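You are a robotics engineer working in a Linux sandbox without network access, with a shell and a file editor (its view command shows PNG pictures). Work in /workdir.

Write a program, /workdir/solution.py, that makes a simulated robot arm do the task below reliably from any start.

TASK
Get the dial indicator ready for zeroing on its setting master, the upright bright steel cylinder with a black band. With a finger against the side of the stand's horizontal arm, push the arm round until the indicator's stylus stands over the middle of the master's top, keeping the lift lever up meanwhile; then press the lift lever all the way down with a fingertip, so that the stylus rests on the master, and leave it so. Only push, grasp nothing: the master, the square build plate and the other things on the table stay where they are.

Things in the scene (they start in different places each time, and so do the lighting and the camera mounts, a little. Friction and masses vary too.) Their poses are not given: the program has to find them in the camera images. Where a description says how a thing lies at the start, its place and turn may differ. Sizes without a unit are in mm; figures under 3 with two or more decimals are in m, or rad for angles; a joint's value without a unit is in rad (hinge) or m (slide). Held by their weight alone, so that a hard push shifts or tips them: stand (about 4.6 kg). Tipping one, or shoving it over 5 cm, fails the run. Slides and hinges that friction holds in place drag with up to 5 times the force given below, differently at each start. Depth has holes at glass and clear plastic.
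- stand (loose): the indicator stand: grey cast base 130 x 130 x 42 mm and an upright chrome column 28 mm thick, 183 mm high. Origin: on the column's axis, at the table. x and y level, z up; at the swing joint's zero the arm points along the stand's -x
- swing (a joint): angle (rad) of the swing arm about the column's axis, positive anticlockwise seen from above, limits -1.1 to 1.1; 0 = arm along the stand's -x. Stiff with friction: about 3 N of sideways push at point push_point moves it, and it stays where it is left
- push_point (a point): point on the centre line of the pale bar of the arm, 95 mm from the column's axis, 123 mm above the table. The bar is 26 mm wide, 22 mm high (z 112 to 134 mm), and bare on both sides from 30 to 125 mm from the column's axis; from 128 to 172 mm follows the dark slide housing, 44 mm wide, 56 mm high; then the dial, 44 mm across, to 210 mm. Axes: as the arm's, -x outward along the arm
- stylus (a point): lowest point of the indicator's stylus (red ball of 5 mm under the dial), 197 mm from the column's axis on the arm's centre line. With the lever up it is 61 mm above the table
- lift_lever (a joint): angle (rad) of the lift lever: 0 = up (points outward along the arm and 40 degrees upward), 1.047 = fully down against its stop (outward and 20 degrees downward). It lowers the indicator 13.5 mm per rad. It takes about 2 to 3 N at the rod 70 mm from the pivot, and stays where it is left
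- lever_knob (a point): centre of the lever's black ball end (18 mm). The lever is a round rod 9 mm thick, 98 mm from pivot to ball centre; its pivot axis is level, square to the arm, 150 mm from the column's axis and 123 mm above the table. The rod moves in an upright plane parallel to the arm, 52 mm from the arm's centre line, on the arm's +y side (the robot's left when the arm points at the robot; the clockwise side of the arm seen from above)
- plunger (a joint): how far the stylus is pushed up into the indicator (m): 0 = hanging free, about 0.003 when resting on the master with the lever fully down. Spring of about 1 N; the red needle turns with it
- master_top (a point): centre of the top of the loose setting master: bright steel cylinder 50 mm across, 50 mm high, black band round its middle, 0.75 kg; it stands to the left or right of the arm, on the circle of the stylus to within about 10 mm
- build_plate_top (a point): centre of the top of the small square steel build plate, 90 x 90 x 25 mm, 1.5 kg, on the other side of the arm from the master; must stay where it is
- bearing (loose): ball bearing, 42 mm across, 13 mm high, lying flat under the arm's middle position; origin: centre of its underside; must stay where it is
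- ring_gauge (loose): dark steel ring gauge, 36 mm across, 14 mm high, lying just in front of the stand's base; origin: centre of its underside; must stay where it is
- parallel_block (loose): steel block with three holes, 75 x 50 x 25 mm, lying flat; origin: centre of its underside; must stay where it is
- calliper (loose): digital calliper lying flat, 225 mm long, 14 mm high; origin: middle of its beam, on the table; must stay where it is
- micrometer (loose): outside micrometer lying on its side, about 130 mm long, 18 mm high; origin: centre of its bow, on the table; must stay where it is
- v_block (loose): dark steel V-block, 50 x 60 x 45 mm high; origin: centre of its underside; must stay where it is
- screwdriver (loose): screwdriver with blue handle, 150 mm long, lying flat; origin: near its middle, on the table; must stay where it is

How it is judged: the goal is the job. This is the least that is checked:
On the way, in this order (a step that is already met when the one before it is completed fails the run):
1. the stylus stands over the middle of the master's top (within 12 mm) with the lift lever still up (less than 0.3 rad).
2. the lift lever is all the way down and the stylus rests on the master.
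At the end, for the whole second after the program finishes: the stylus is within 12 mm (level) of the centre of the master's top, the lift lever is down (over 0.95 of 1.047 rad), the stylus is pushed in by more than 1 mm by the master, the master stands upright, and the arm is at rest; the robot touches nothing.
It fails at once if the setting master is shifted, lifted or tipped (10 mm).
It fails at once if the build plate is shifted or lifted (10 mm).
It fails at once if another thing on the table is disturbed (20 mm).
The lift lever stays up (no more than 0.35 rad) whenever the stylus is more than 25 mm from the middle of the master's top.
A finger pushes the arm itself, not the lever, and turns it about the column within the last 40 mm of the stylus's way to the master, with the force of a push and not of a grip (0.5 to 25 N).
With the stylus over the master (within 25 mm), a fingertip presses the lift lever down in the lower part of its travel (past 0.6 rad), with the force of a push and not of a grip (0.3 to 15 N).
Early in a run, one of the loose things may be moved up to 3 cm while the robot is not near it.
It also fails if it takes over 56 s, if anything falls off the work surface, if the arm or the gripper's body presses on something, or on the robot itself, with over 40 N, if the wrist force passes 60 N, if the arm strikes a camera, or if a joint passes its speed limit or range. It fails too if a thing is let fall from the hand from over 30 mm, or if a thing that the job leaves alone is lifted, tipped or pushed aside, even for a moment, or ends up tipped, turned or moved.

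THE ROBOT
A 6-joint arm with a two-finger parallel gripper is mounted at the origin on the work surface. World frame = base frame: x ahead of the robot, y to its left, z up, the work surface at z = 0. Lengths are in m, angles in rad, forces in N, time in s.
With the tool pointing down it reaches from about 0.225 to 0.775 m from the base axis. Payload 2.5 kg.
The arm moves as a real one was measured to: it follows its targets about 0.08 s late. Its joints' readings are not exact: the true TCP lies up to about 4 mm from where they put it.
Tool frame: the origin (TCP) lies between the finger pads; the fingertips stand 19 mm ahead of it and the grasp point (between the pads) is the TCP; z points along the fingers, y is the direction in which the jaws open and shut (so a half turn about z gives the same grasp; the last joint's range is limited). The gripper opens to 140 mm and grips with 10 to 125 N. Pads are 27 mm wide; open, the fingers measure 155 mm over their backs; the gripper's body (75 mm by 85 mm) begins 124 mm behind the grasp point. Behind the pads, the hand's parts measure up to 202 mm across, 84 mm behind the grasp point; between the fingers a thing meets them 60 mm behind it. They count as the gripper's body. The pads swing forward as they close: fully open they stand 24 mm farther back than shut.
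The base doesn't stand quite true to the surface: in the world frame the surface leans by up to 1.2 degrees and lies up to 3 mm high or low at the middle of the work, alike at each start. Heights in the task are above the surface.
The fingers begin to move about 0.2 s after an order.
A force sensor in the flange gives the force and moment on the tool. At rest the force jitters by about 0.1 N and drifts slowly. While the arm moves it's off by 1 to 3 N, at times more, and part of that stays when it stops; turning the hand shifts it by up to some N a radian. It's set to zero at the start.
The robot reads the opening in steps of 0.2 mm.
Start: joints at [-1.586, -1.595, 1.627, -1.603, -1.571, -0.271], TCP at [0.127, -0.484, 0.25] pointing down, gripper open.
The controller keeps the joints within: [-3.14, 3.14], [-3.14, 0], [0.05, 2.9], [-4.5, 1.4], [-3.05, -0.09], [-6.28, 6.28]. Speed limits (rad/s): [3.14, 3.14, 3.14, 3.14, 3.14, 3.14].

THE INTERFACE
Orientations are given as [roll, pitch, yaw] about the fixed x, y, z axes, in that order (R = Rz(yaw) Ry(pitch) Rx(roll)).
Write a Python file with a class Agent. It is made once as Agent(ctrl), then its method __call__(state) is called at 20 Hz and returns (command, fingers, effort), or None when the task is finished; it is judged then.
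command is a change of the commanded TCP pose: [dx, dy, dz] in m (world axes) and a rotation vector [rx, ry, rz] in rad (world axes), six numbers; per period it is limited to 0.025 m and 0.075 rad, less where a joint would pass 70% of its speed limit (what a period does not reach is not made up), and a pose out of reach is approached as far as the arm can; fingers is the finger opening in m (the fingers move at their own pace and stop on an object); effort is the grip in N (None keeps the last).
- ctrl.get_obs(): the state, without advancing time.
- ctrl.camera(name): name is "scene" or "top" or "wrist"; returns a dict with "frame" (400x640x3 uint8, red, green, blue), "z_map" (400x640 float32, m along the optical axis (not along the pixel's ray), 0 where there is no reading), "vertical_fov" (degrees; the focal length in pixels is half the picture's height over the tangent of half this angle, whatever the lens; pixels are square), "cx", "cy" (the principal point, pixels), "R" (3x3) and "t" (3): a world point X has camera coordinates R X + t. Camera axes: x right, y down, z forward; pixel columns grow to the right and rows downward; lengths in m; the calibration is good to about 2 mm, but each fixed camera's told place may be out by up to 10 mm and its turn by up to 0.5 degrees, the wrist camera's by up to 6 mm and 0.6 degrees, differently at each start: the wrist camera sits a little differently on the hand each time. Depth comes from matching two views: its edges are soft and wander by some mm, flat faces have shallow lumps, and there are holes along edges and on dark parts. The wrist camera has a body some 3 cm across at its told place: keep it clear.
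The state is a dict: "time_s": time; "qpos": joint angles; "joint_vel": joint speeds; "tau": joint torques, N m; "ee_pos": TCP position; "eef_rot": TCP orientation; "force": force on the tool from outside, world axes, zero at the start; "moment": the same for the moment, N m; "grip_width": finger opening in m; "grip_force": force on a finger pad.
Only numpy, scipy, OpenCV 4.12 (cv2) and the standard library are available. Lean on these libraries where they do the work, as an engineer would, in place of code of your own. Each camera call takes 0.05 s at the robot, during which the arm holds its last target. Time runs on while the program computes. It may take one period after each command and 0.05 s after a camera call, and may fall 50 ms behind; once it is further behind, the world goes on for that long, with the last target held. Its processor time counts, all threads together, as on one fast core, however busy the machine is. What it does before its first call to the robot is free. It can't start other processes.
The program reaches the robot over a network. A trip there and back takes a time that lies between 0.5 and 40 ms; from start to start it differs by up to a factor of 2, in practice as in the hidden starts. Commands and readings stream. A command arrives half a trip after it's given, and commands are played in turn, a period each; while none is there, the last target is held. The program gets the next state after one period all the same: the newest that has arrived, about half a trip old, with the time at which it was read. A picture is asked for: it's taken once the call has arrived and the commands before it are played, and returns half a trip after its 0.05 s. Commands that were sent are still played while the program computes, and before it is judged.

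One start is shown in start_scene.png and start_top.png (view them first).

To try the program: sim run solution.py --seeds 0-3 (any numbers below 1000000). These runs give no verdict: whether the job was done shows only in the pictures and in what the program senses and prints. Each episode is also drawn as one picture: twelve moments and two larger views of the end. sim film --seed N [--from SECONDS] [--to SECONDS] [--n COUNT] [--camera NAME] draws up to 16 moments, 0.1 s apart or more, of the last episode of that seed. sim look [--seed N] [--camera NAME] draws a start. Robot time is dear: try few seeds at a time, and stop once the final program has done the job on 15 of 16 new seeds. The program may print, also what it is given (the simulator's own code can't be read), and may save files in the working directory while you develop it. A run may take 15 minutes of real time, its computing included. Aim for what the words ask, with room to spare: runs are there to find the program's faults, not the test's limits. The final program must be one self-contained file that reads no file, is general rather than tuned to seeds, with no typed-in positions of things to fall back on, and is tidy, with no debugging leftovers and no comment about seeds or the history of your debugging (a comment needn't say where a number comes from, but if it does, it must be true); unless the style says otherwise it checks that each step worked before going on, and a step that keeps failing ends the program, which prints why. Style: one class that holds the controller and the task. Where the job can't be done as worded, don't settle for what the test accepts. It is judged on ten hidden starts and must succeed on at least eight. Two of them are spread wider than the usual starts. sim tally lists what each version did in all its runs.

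View /workdir/start_scene.png

View /workdir/start_top.png

```bash
cd /workdir; ls -la; sim --help; sim run --help; sim look --help; sim film --help; nproc; python3 -V
```

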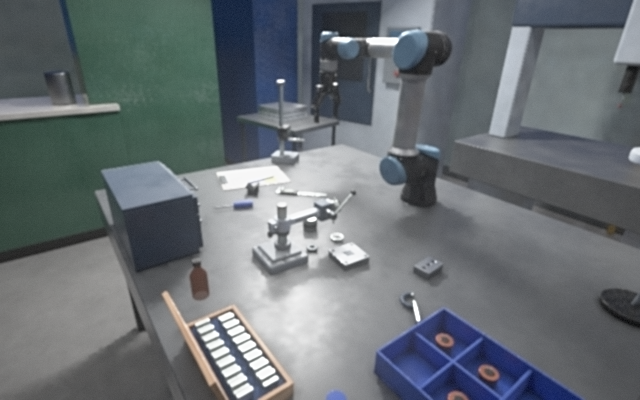

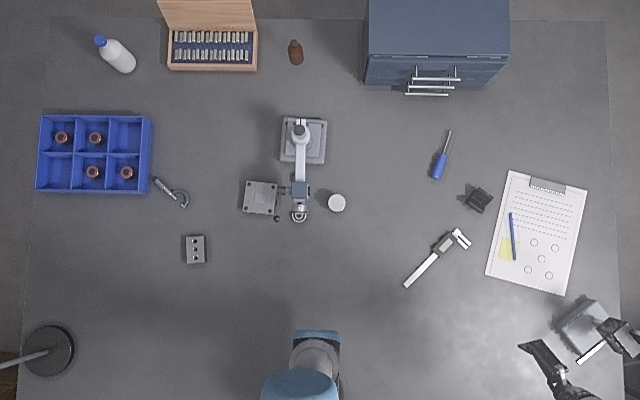

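```text
total 672
drwxr-xr-x  3 agent agent   4096 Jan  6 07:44 .
drwxr-xr-x 23 root  root    4096 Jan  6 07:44 ..
drwxr-xr-x  2 agent agent   4096 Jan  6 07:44 pics
-rw-r--r--  1 agent agent 327602 Jan  1  1970 start_scene.png
-rw-r--r--  1 agent agent 347680 Jan  1  1970 start_top.png
usage: sim [-h] {run,look,film,tally} ...

positional arguments:
  {run,look,film,tally}

options:
  -h, --help            show this help message and exit
usage: sim run [-h] [--seeds SEEDS] [--film] program

positional arguments:
  program

options:
  -h, --help     show this help message and exit
  --seeds SEEDS
  --film
usage: sim look [-h] [--seed SEED] [--camera CAMERA]

options:
  -h, --help       show this help message and exit
  --seed SEED
  --camera CAMERA
usage: sim film [-h] [--seed SEED] [--from START] [--to STOP] [--n N]
                [--camera CAMERA]

options:
  -h, --help       show this help message and exit
  --seed SEED
  --from START
  --to STOP
  --n N
  --camera CAMERA
4
Python 3.13.15
```

```bash
cd /workdir; for s in 1 2 3 4 5 6; do sim look --seed $s --camera top; done; sim look --seed 1 --camera wrist; ls pics; python3 -c "import matplotlib; print(matplotlib.__version__)"; pip list 2>/dev/null
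```

```text
picture: /workdir/pics/look_1.png
picture: /workdir/pics/look_2.png
picture: /workdir/pics/look_3.png
picture: /workdir/pics/look_4.png
picture: /workdir/pics/look_5.png
picture: /workdir/pics/look_6.png
picture: /workdir/pics/look_7.png
look_1.png
look_2.png
look_3.png
look_4.png
look_5.png
look_6.png
look_7.png
Traceback (most recent call last):
  File "<string>", line 1, in <module>
    import matplotlib; print(matplotlib.__version__)
    ^^^^^^^^^^^^^^^^^
ModuleNotFoundError: No module named 'matplotlib'
```

```bash
cd /workdir; python3 -c "
import cv2,numpy as np
im=[cv2.imread(f'pics/look_{i}.png') for i in range(1,7)]
print(im[0].shape)
cv2.imwrite('m.png',np.vstack([np.hstack(im[i:i+2]) for i in (0,2,4)]))"
```

View /workdir/m.png

View /workdir/pics/look_7.png

```text
(400, 640, 3)
```

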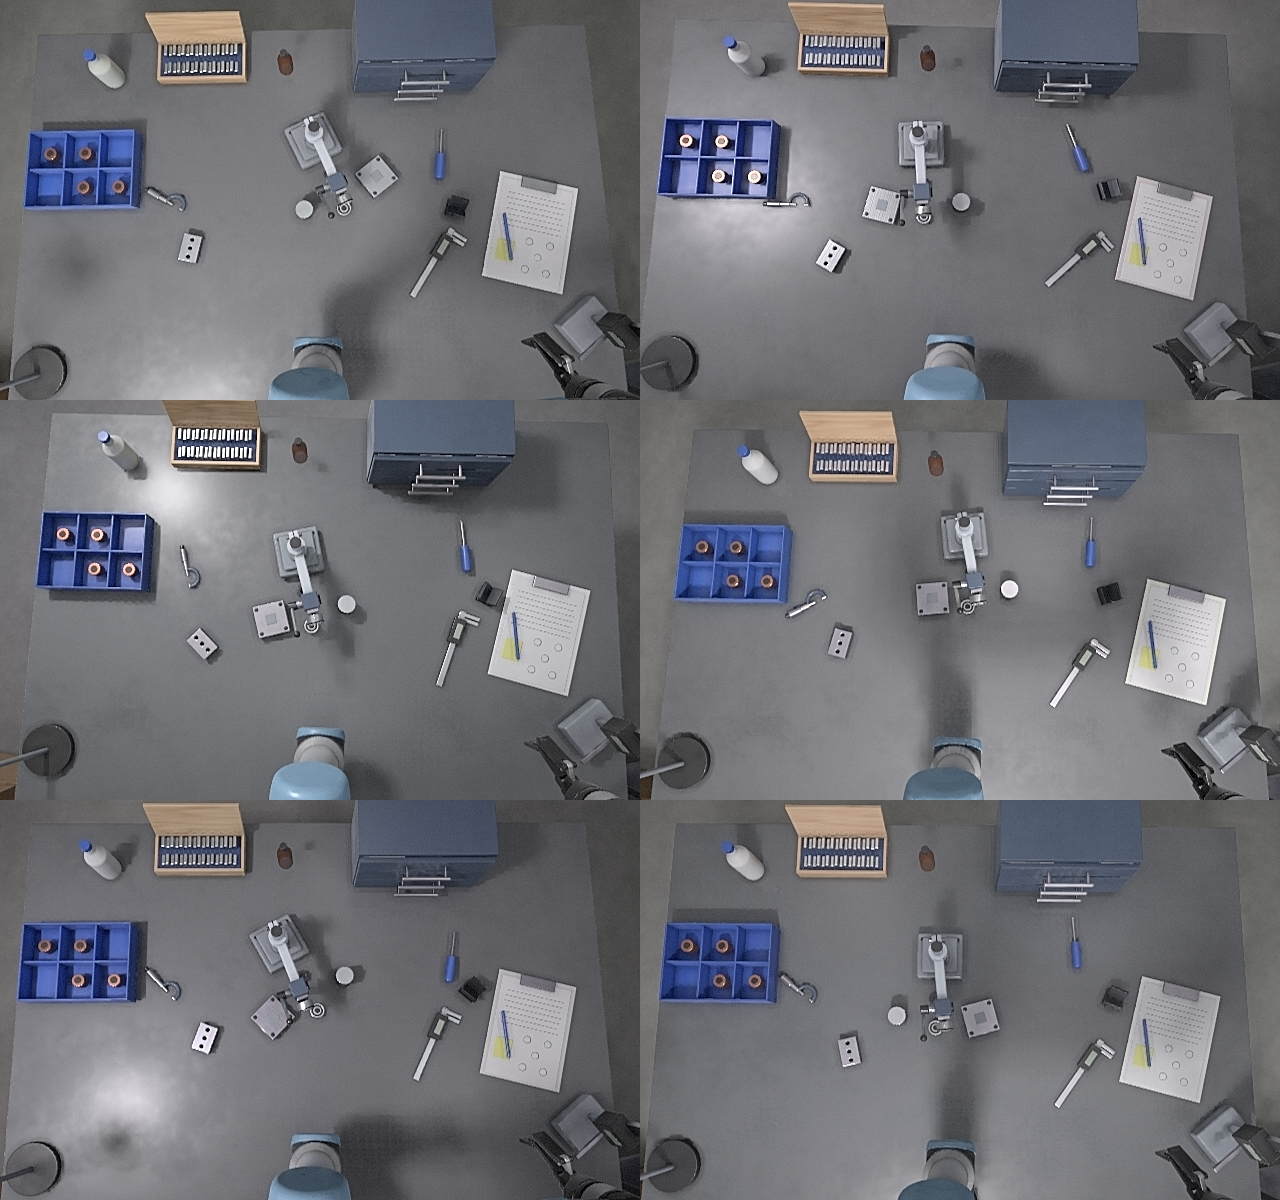

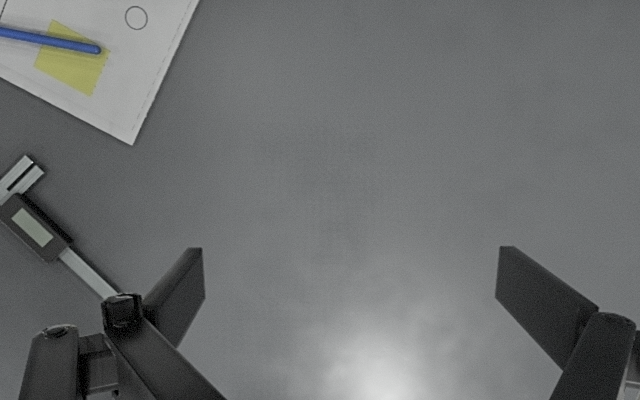

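```bash
cd /workdir; mkdir -p d; cat > probe0.py <<'E'
import numpy as np, pickle, time
class Agent:
    def __init__(s,c): s.c=c
    def __call__(s,st):
        d={n:s.c.camera(n) for n in ('top','scene','wrist')}
        d['st']=st
        print(st)
        for n in ('top','scene','wrist'): print(n,{k:v for k,v in d[n].items() if k not in('frame','z_map')})
        pickle.dump(d,open('/workdir/d/p0_%d.pkl'%(time.time_ns()//1000000),'wb'))
        return None
E
sim run probe0.py --seeds 1-2; ls d
```

```text
seed 1: ran (1.47 s)
  peaks (forces smoothed over 0.04 s; joint_speed as a share of its limit): {'wrist_N': 0.02, 'joint_speed': 0.0}
  printed:
    {'time_s': 0.0, 'qpos': array([-1.586304, -1.5945  ,  1.6272  , -1.6035  , -1.5708  , -0.271296]), 'joint_vel': array([-0.00025474,  0.00064961, -0.00134552, -0.00046052,  0.00323469,
            0.00131492]), 'tau': array([ -0.41151207, -22.41607699, -23.68888523,  -2.70182807,
             0.029331  ,   0.04940864]), 'ee_pos': array([ 0.12651266, -0.48373852,  0.25019886]), 'eef_rot': array([ 3.14158813e+00, -2.55450898e-06, -1.31500800e+00]), 'force': array([0., 0., 0.]), 'moment': array([0.00776821, 0.00517851, 0.00292715]), 'grip_force': 0.0, 'grip_width': 0.14007}
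    top {'vertical_fov': 48.54026141107391, 'cx': 320.5947822883567, 'cy': 194.89210183168362, 'R': array([[-0.02004731, -0.9997428 , -0.01060407],
           [-0.98656989,  0.0215006 , -0.1619184 ],
           [ 0.16210475,  0.00721562, -0.98674717]]), 't': array([0.00649031, 0.56108151, 1.20237679])}
    scene {'vertical_fov': 58.29942011119408, 'cx': 314.7951789623356, 'cy': 197.94959042287152, 'R': array([[-0.80874059,  0.58815456, -0.00358823],
           [ 0.25305264,  0.3424393 , -0.90482025],
           [-0.5309454 , -0.73267287, -0.42577863]]), 't': array([ 0.44418899, -0.03411242,  1.48155692])}
    wrist {'vertical_fov': 48.682992485413926, 'cx': 315.1626488313972, 'cy': 206.36770519514124, 'R': array([[-9.67342339e-01, -2.53472377e-01,  7.44099525e-04],
           [-2.46462251e-01,  9.41266731e-01,  2.30810094e-01],
           [-5.92043794e-02,  2.23088984e-01, -9.72998534e-01]]), 't': array([0.02006099, 0.45727828, 0.57432789])}
seed 2: ran (1.49 s)
  peaks (forces smoothed over 0.04 s; joint_speed as a share of its limit): {'wrist_N': 0.02, 'joint_speed': 0.0}
  printed:
    {'time_s': 0.0, 'qpos': array([-1.586292, -1.5945  ,  1.6272  , -1.6035  , -1.5708  , -0.271296]), 'joint_vel': array([-0.00052756, -0.00071633,  0.00191393,  0.00041988,  0.00217461,
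           -0.00220268]), 'tau': array([ -0.42282142, -22.46282223, -23.71720429,  -2.71076069,
            -0.02445778,  -0.03817472]), 'ee_pos': array([ 0.12651847, -0.483737  ,  0.25019886]), 'eef_rot': array([ 3.14158813e+00, -2.55450898e-06, -1.31499600e+00]), 'force': array([0., 0., 0.]), 'moment': array([-0.00011925,  0.00112855,  0.00085103]), 'grip_force': 0.0, 'grip_width': 0.14007}
    top {'vertical_fov': 48.54026141107391, 'cx': 320.5947822883567, 'cy': 194.89210183168362, 'R': array([[ 0.01101126, -0.99971765,  0.02105653],
           [-0.9871562 , -0.01422444, -0.15912357],
           [ 0.15937815, -0.01903393, -0.9870341 ]]), 't': array([-0.03100135,  0.57366888,  1.21281641])}
    scene {'vertical_fov': 58.29942011119408, 'cx': 314.7951789623356, 'cy': 197.94959042287152, 'R': array([[-0.81415786,  0.57973149, -0.03253287],
           [ 0.27360254,  0.33361427, -0.90213257],
           [-0.51214123, -0.74337939, -0.43023068]]), 't': array([ 0.46626246, -0.04669732,  1.51176179])}
    wrist {'vertical_fov': 48.682992485413926, 'cx': 315.1626488313972, 'cy': 206.36770519514124, 'R': array([[-9.67342332e-01, -2.53472404e-01,  7.44148381e-04],
           [-2.46462275e-01,  9.41266763e-01,  2.30809938e-01],
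           [-5.92043919e-02,  2.23088819e-01, -9.72998571e-01]]), 't': array([0.02007585, 0.45727364, 0.57432581])}
2 run
p0_1799221570123.pkl
p0_1799221570536.pkl
```

```bash
cd /workdir; cat > u.py <<'E'
import numpy as np, cv2, pickle, glob
from scipy.spatial.transform import Rotation as Rot
def cloud(c):
    z=c['z_map'];h,w=z.shape;f=h/2/np.tan(np.radians(c['vertical_fov'])/2)
    u,v=np.meshgrid(np.arange(w),np.arange(h))
    P=np.stack([(u-c['cx'])/f*z,(v-c['cy'])/f*z,z],-1)
    W=(P-c['t'])@c['R']; W[z<=0]=np.nan
    return W
def hm(W,lo=-0.01,hi=0.2):
    z=W[...,2]; im=cv2.applyColorMap(np.uint8(np.clip(np.nan_to_num((z-lo)/(hi-lo)),0,1)*255),cv2.COLORMAP_TURBO); im[np.isnan(z)]=0; return im
E
python3 -c "
from u import *
rows=[]
for f in sorted(glob.glob('d/p0*')):
    d=pickle.load(open(f,'rb'))
    c=d['top'];W=cloud(c)
    rows.append(np.hstack([cv2.resize(x[90:250,220:420],None,fx=4,fy=4,interpolation=0) for x in (c['frame'][...,::-1],hm(W))]))
    st=d['st'];R=Rot.from_euler('xyz',st['eef_rot']).as_matrix();c=d['wrist']
    print(R.T@(-c['R'].T@c['t']-st['ee_pos']), R.T@c['R'].T)
    for n in ('top','scene'): print(-d[n]['R'].T@d[n]['t'])
    print(W[130,315],W[200,340])
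cv2.imwrite('m.png',np.vstack(rows))"
```

View /workdir/m.png

```text
[ 0.07747419 -0.02066783 -0.20306186] [[ 4.79927904e-04 -9.72998184e-01 -2.30812270e-01]
 [ 9.99999611e-01  2.96265858e-04  8.30378625e-04]
 [-7.39575099e-04 -2.30812579e-01  9.72997948e-01]]
[ 0.35876526 -0.01425084  1.27736015]
[1.15449174 0.83592622 0.60154352]
[0.7095234  0.00482607 0.17606808] [ 0.53141891 -0.05603974  0.13789871]
[ 0.07746936 -0.02067579 -0.20306099] [[ 4.67955289e-04 -9.72998224e-01 -2.30812123e-01]
 [ 9.99999617e-01  2.84605371e-04  8.27662719e-04]
 [-7.39623986e-04 -2.30812422e-01  9.72997985e-01]]
[3.73345710e-01 2.52184950e-04 1.28902817e+00]
[1.16662329 0.86908443 0.62344799]
[ 0.77438765 -0.00548414  0.01583617] [ 0.56598881 -0.08139312  0.00733966]
```

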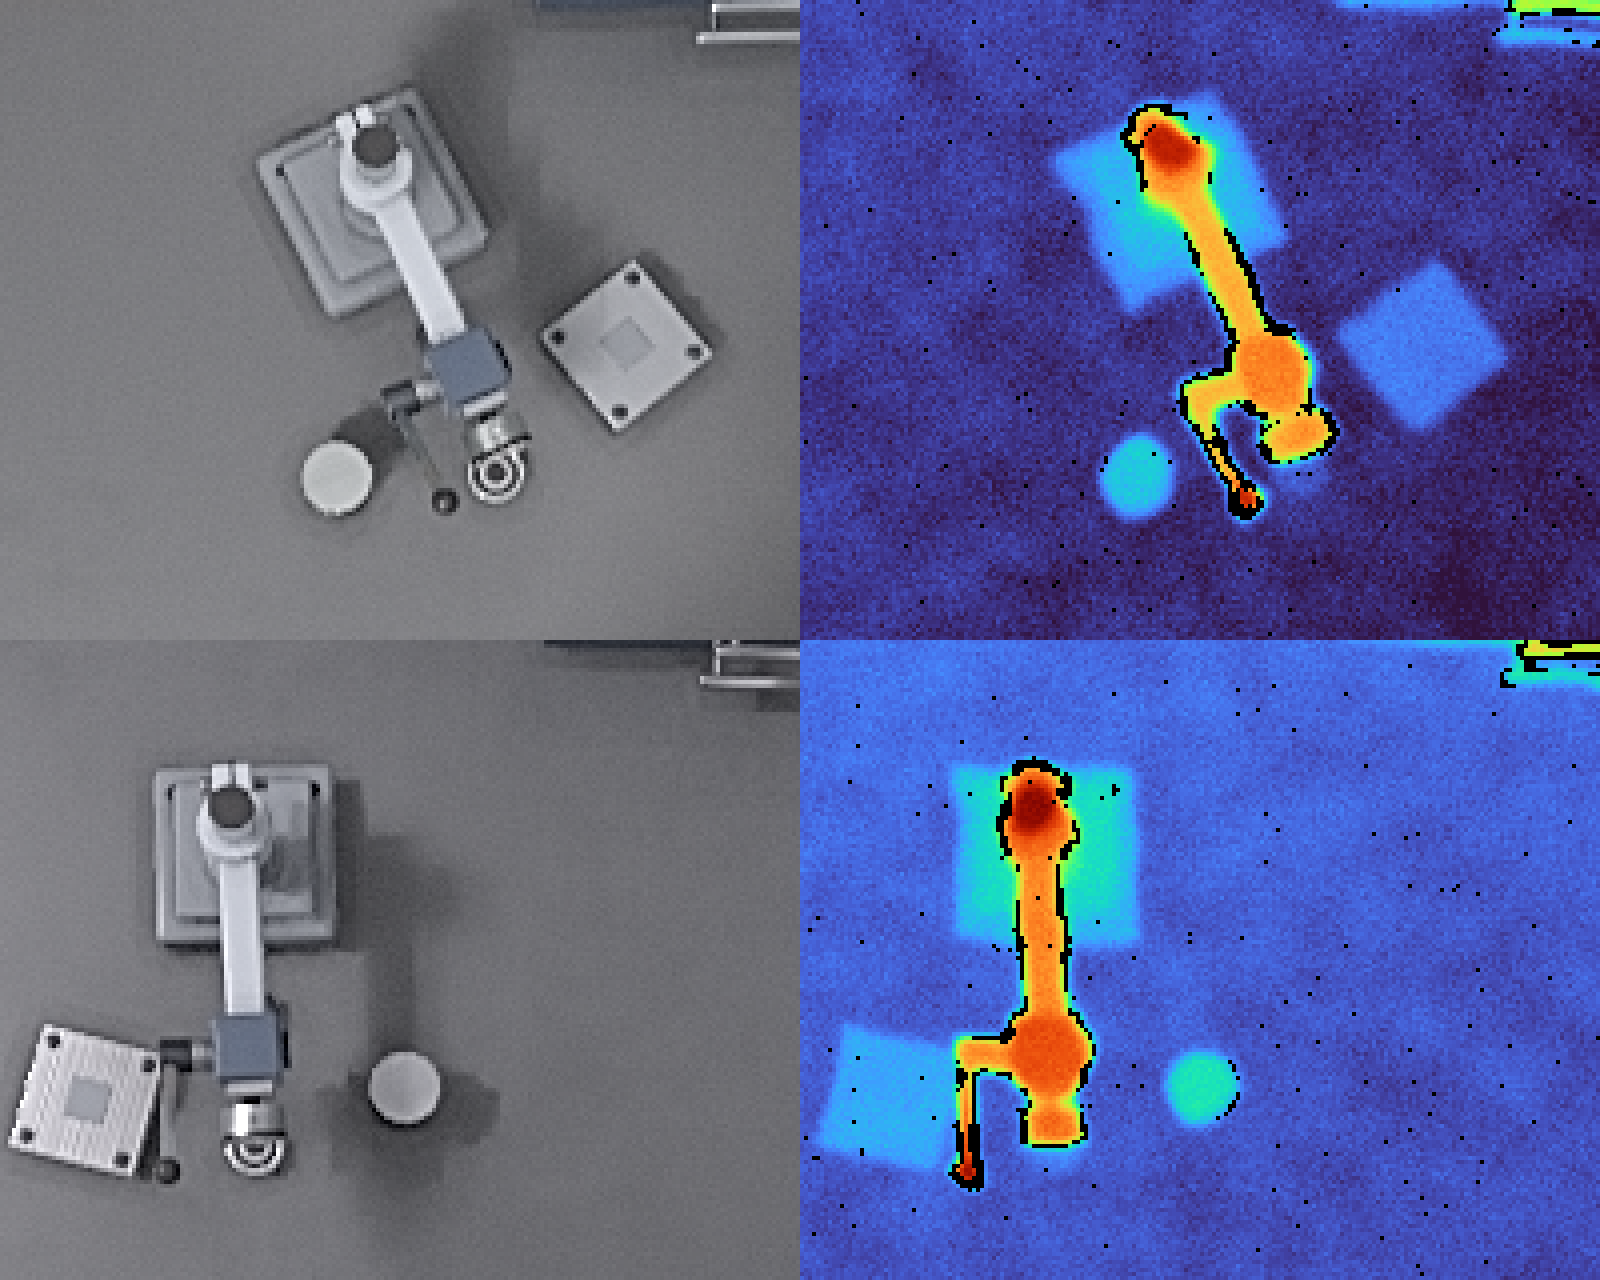

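```bash
cd /workdir; cat > probe1.py <<'E'
import numpy as np, pickle, time, cv2
from scipy.spatial.transform import Rotation as Rot
def cloud(c):
    z=c['z_map'];h,w=z.shape;f=h/2/np.tan(np.radians(c['vertical_fov'])/2)
    u,v=np.meshgrid(np.arange(w),np.arange(h))
    P=np.stack([(u-c['cx'])/f*z,(v-c['cy'])/f*z,z],-1)
    W=(P-c['t'])@c['R']; W[z<=0]=np.nan
    return W
class Agent:
    def __init__(s,c): s.c=c; s.g=None; s.w=0.14; s.d={}
    def __call__(s,st):
        s.st=st
        if s.g is None: s.g=s.run()
        return next(s.g,None)
    def snap(s,k,n='wrist'):
        s.d[k]=dict(s.c.camera(n),st=s.st)
    def move(s,p,yaw,T):
        n=int(T*20);p0=s.p.copy();y0=s.y
        for i in range(1,n+1):
            a=i/n;a=a*a*(3-2*a);q=p0+(p-p0)*a;y=y0+(yaw-y0)*a
            c=np.r_[q-s.p,0,0,y-s.y];s.p=q;s.y=y
            yield c,s.w,20
        for i in range(8): yield np.zeros(6),s.w,20
        print(s.st['time_s'],s.st['ee_pos']-s.p,s.st['eef_rot'],s.y,s.st['force'],s.st['grip_width'])
    def run(s):
        s.p=s.st['ee_pos'].copy();s.y=s.st['eef_rot'][2]
        s.snap('top','top');s.snap('w0')
        W=cloud(s.d['top'])
        roi=(W[...,0]>.35)&(W[...,0]<.82)&(abs(W[...,1])<.25)
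        h=W[...,2]-np.median(W[roi][:,2])
        P=W[roi&(h>.1)&(h<.2)]
        Q=W[roi&(h>.168)&(h<.2)];Q=Q[Q[:,0]>Q[:,0].max()-.06];c=Q.mean(0)[:2]
        r=np.linalg.norm(P[:,:2]-c,axis=1);d=P[(r>.05)&(r<.12),:2].mean(0)-c;d/=np.linalg.norm(d)
        th=np.arctan2(d[1],d[0])%(2*np.pi)-2*np.pi;n=np.array([-d[1],d[0]])
        print(c,th)
        yield from s.move(np.r_[c+d*.12,.30],th,4)
        s.snap('a');s.snap('top2','top')
        yield from s.move(np.r_[c+d*.24,.24],th,1.2)
        s.snap('b')
        s.w=0
        yield from s.move(np.r_[c+d*.225-n*.052,.24],th,1.5)
        s.snap('c');s.snap('sc','scene')
        yield from s.move(np.r_[c+d*.10-n*.04,.22],th,1.2)
        s.snap('d')
        pickle.dump(s.d,open('/workdir/d/p1_%d.pkl'%(time.time_ns()//1000000),'wb'))
E
sim run probe1.py --seeds 1-3; python3 -c "
from u import *
for i,f in enumerate(sorted(glob.glob('d/p1*'))):
    d=pickle.load(open(f,'rb'))
    cv2.imwrite(f'm{i}.png',np.vstack([np.hstack([d[k]['frame'][...,::-1],hm(cloud(d[k]),hi=.3)]) for k in 'abcd']))"
```

View /workdir/m0.png

View /workdir/m1.png

```text
seed 1: ran (11.27 s)
  peaks (forces smoothed over 0.04 s; joint_speed as a share of its limit): {'wrist_N': 0.66, 'joint_speed': 0.34}
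  printed:
    [0.71853693 0.01331724] -2.689592525964949
    4.5167 [-7.59459692e-07  3.03387515e-06 -6.06330345e-06] [ 3.14158172e+00 -1.75231919e-05 -2.68958400e+00] -2.689592525964949 [-7.06180858  0.50818751 -0.57287388] 0.14007
    6.2333 [ 1.19961136e-06 -6.38577105e-07 -4.76959951e-07] [ 3.14158843e+00 -8.06402757e-06 -2.68958400e+00] -2.689592525964949 [-7.15124129  0.92615131 -0.21094277] 0.14007
    8.1917 [ 3.36463127e-07  1.44113664e-06 -8.04415605e-07] [ 3.14158088e+00  2.12171849e-07 -2.68958400e+00] -2.689592525964949 [-6.65738931  0.42732578  0.25843172] 0.0
    9.9083 [ 4.66389172e-06 -3.33985080e-06  4.26151898e-07] [-3.14158750e+00  6.29756052e-07 -2.68958400e+00] -2.689592525964949 [-7.16409081  0.61778065  0.42268622] 0.0
seed 2: ran (11.31 s)
  peaks (forces smoothed over 0.04 s; joint_speed as a share of its limit): {'wrist_N': 0.66, 'joint_speed': 0.43}
  printed:
    [0.71275563 0.09015085] -3.0875758153224706
    4.5167 [-2.67414988e-07  2.57581513e-06 -6.99336430e-06] [ 3.14158325e+00 -7.08792475e-06 -3.08757600e+00] -3.0875758153224706 [-3.03074085 -1.37086739  0.46168119] 0.14007
    6.2417 [-5.68465107e-06 -3.25349507e-07 -2.55405417e-06] [ 3.14158300e+00 -6.74417186e-06 -3.08758800e+00] -3.0875758153224706 [-3.16369608 -0.61199952  0.1978974 ] 0.14007
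    8.2083 [-2.77688747e-06  3.91550424e-06  2.22105055e-07] [ 3.14158457e+00  4.18544559e-06 -3.08757600e+00] -3.0875758153224706 [-3.15213871 -1.23256529 -0.47757231] 0.0
    9.9333 [-4.95452560e-06 -2.04213556e-06 -3.82973048e-06] [-3.14158957e+00 -8.56109790e-06 -3.08757600e+00] -3.0875758153224706 [-3.45821416 -0.98452826  0.21752945] 0.0
seed 3: ran (11.3 s)
  peaks (forces smoothed over 0.04 s; joint_speed as a share of its limit): {'wrist_N': 0.66, 'joint_speed': 0.39}
  printed:
    [0.66089896 0.06617859] -2.8660677182906884
    4.5167 [-4.99539524e-07 -4.63389358e-06 -2.93990870e-06] [ 3.14159223e+00 -9.09118292e-06 -2.86606800e+00] -2.8660677182906884 [-0.56421239 -2.72095892 -0.63734126] 0.14007
    6.2417 [-2.87544564e-06  2.97685910e-07  1.66691415e-06] [-3.14158756e+00  1.00646411e-06 -2.86605600e+00] -2.8660677182906884 [ 0.07980066 -2.51030675 -0.73873093] 0.14007
    8.2083 [ 1.30243359e-06 -3.30622279e-06 -1.11525024e-06] [-3.14158773e+00  1.64855556e-06 -2.86605600e+00] -2.8660677182906884 [ 0.00405011 -2.98182679 -0.94307998] 0.0
    9.9333 [-7.03063352e-06  1.63438606e-06 -5.61645850e-06] [ 3.14158855e+00 -2.02452294e-05 -2.86605600e+00] -2.8660677182906884 [-0.26527583 -2.87694896 -0.30809098] 0.0
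seed 1 drawn, picture: /workdir/pics/film_5_1.png
seed 2 drawn, picture: /workdir/pics/film_5_2.png
seed 3 drawn, picture: /workdir/pics/film_5_3.png
3 run
```

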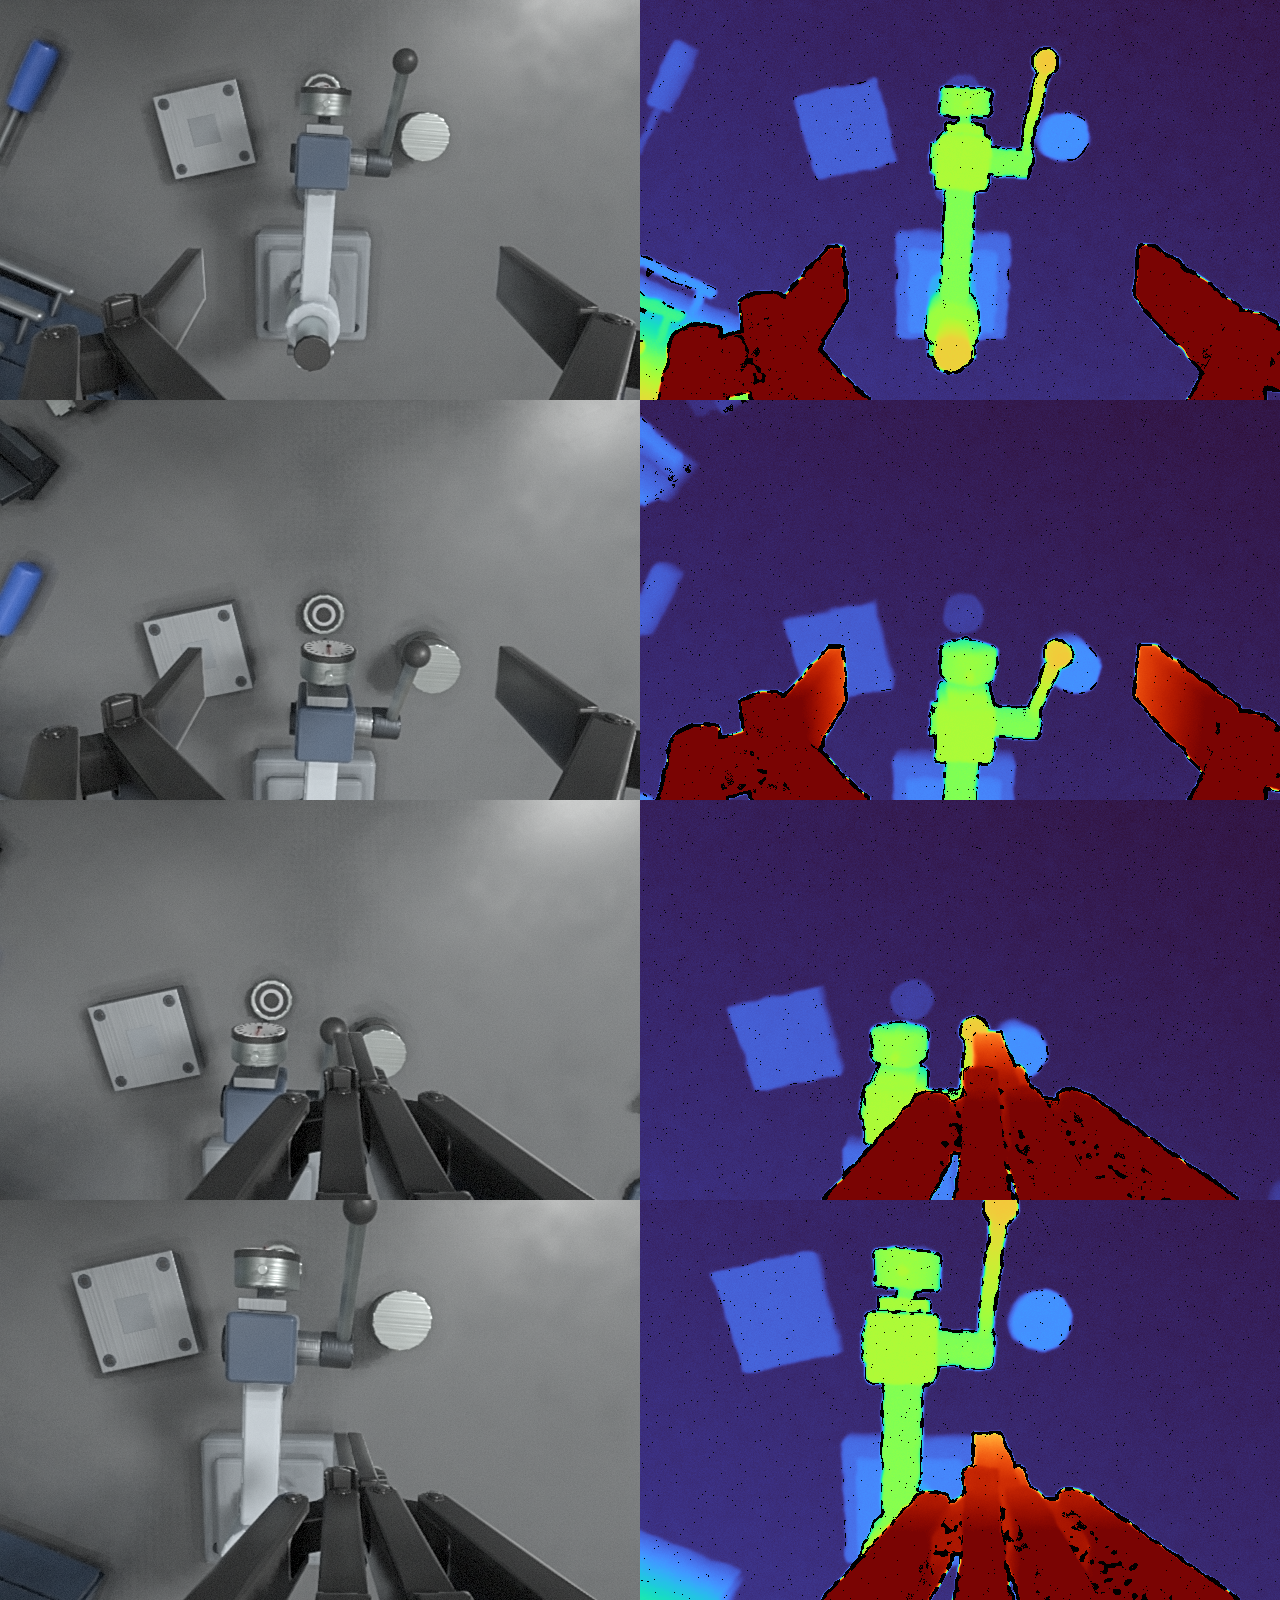

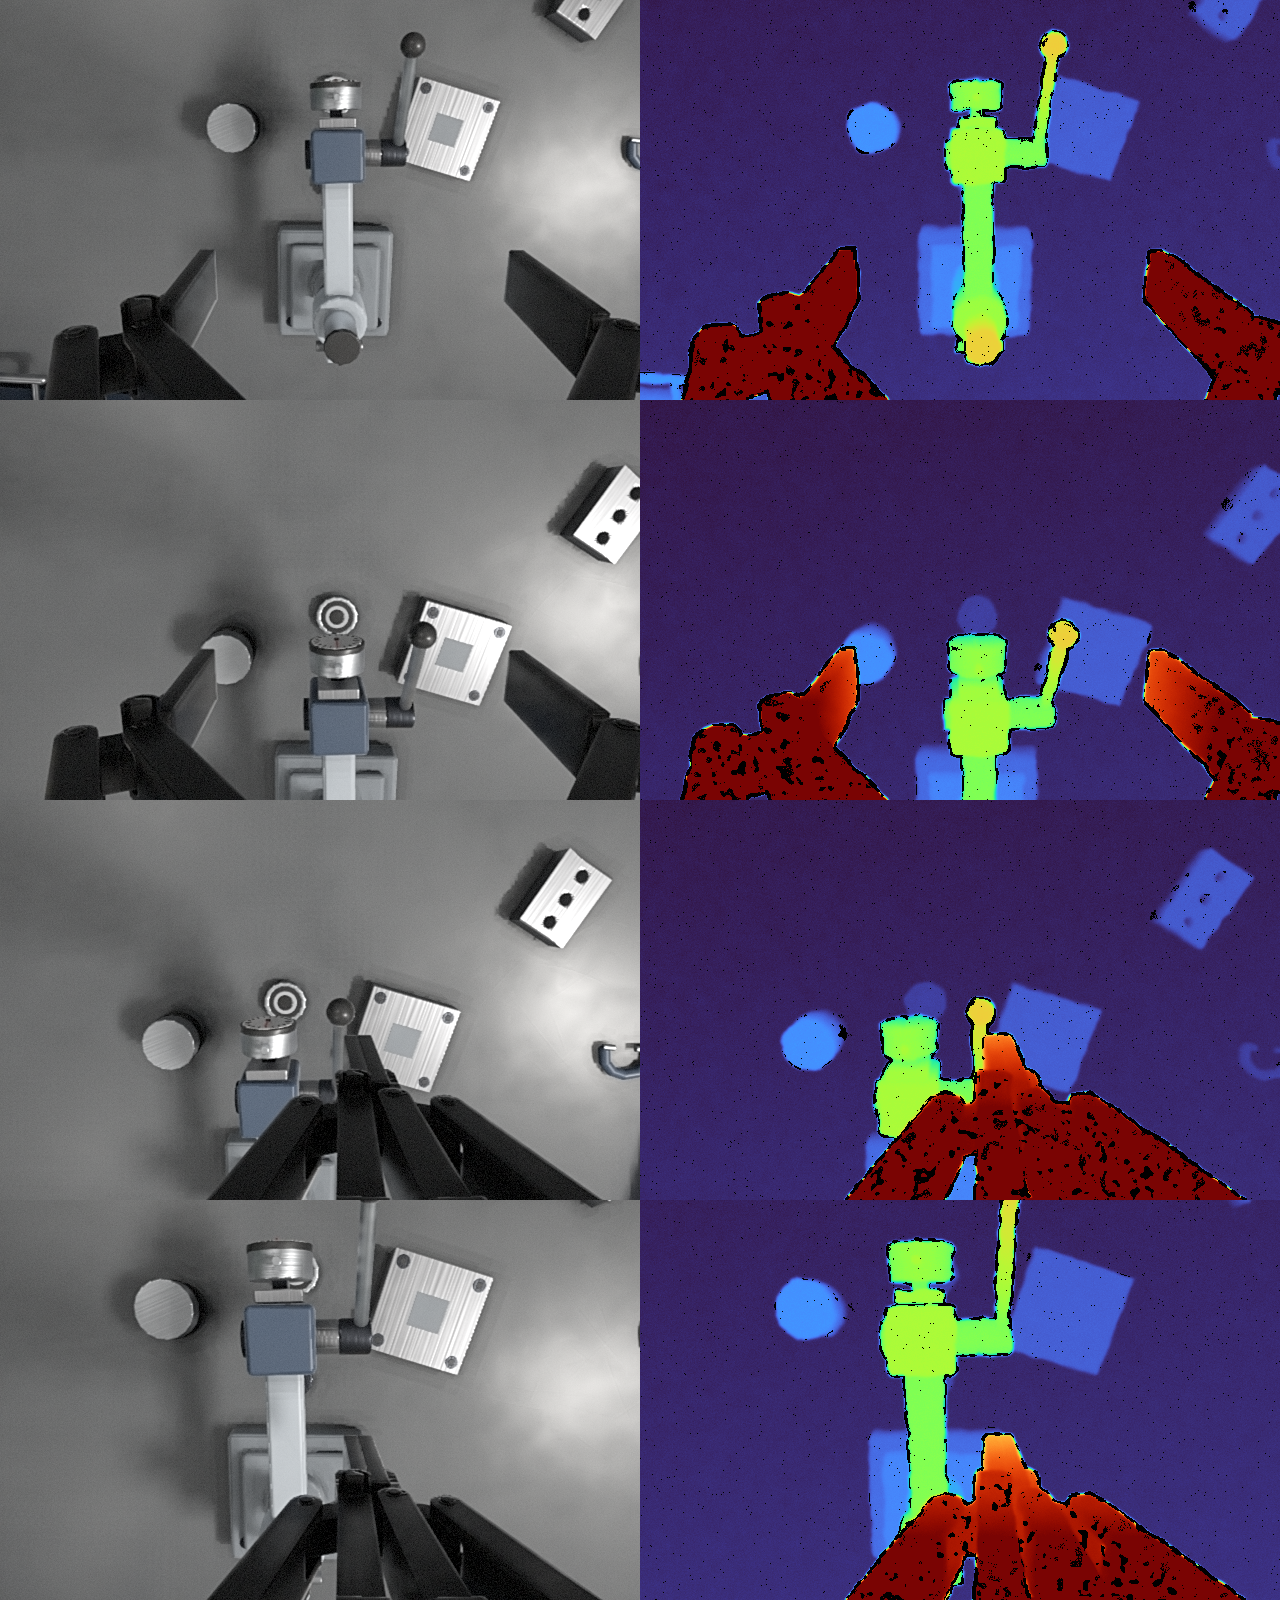

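```bash
cd /workdir; cat > an.py <<'E'
from u import *
def tool(c):
    st=c['st'];R=Rot.from_euler('xyz',st['eef_rot']).as_matrix()
    return (cloud(c)-st['ee_pos'])@R
def plot(P,i,j,lim,s=4000,col=None):
    W=int((lim[1]-lim[0])*s);H=int((lim[3]-lim[2])*s)
    im=np.full((H,W,3),255,np.uint8)
    for g in np.arange(-.3,.3,.01):
        cc=(0,0,255) if abs(g)<1e-6 else (220,220,220)
        x=int((g-lim[0])*s);y=int((g-lim[2])*s)
        cv2.line(im,(x,0),(x,H),cc);cv2.line(im,(0,y),(W,y),cc)
    x=((P[:,i]-lim[0])*s).astype(int);y=((P[:,j]-lim[2])*s).astype(int)
    m=(x>=0)&(x<W)&(y>=0)&(y<H);im[y[m],x[m]]=0
    return im
if __name__=='__main__':
  rows=[]
  for f in sorted(glob.glob('d/p1*')):
    d=pickle.load(open(f,'rb'))
    r=[]
    for k in 'cd':
        P=tool(d[k]).reshape(-1,3);P=P[(P[:,2]<.03)&(abs(P[:,0])<.04)&(abs(P[:,1])<.05)]
        r+=[plot(P,1,2,(-.05,.05,-.07,.03)),plot(P,0,2,(-.04,.04,-.07,.03))]
    rows.append(np.hstack(r))
  cv2.imwrite('m.png',np.vstack(rows))
  ims=[]
  for f in sorted(glob.glob('d/p1*')):
    d=pickle.load(open(f,'rb'))
    c=d['d'];ims.append(np.hstack([cv2.resize(x[210:310,300:410],None,fx=4,fy=4,interpolation=0) for x in (c['frame'][...,::-1],hm(cloud(c),.15,.3))]+[cv2.resize(d['sc']['frame'][130:290,220:400,::-1],None,fx=2.5,fy=2.5)]))
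  cv2.imwrite('m2.png',np.vstack(ims))
E
python3 an.py
```

View /workdir/m.png

View /workdir/m2.png

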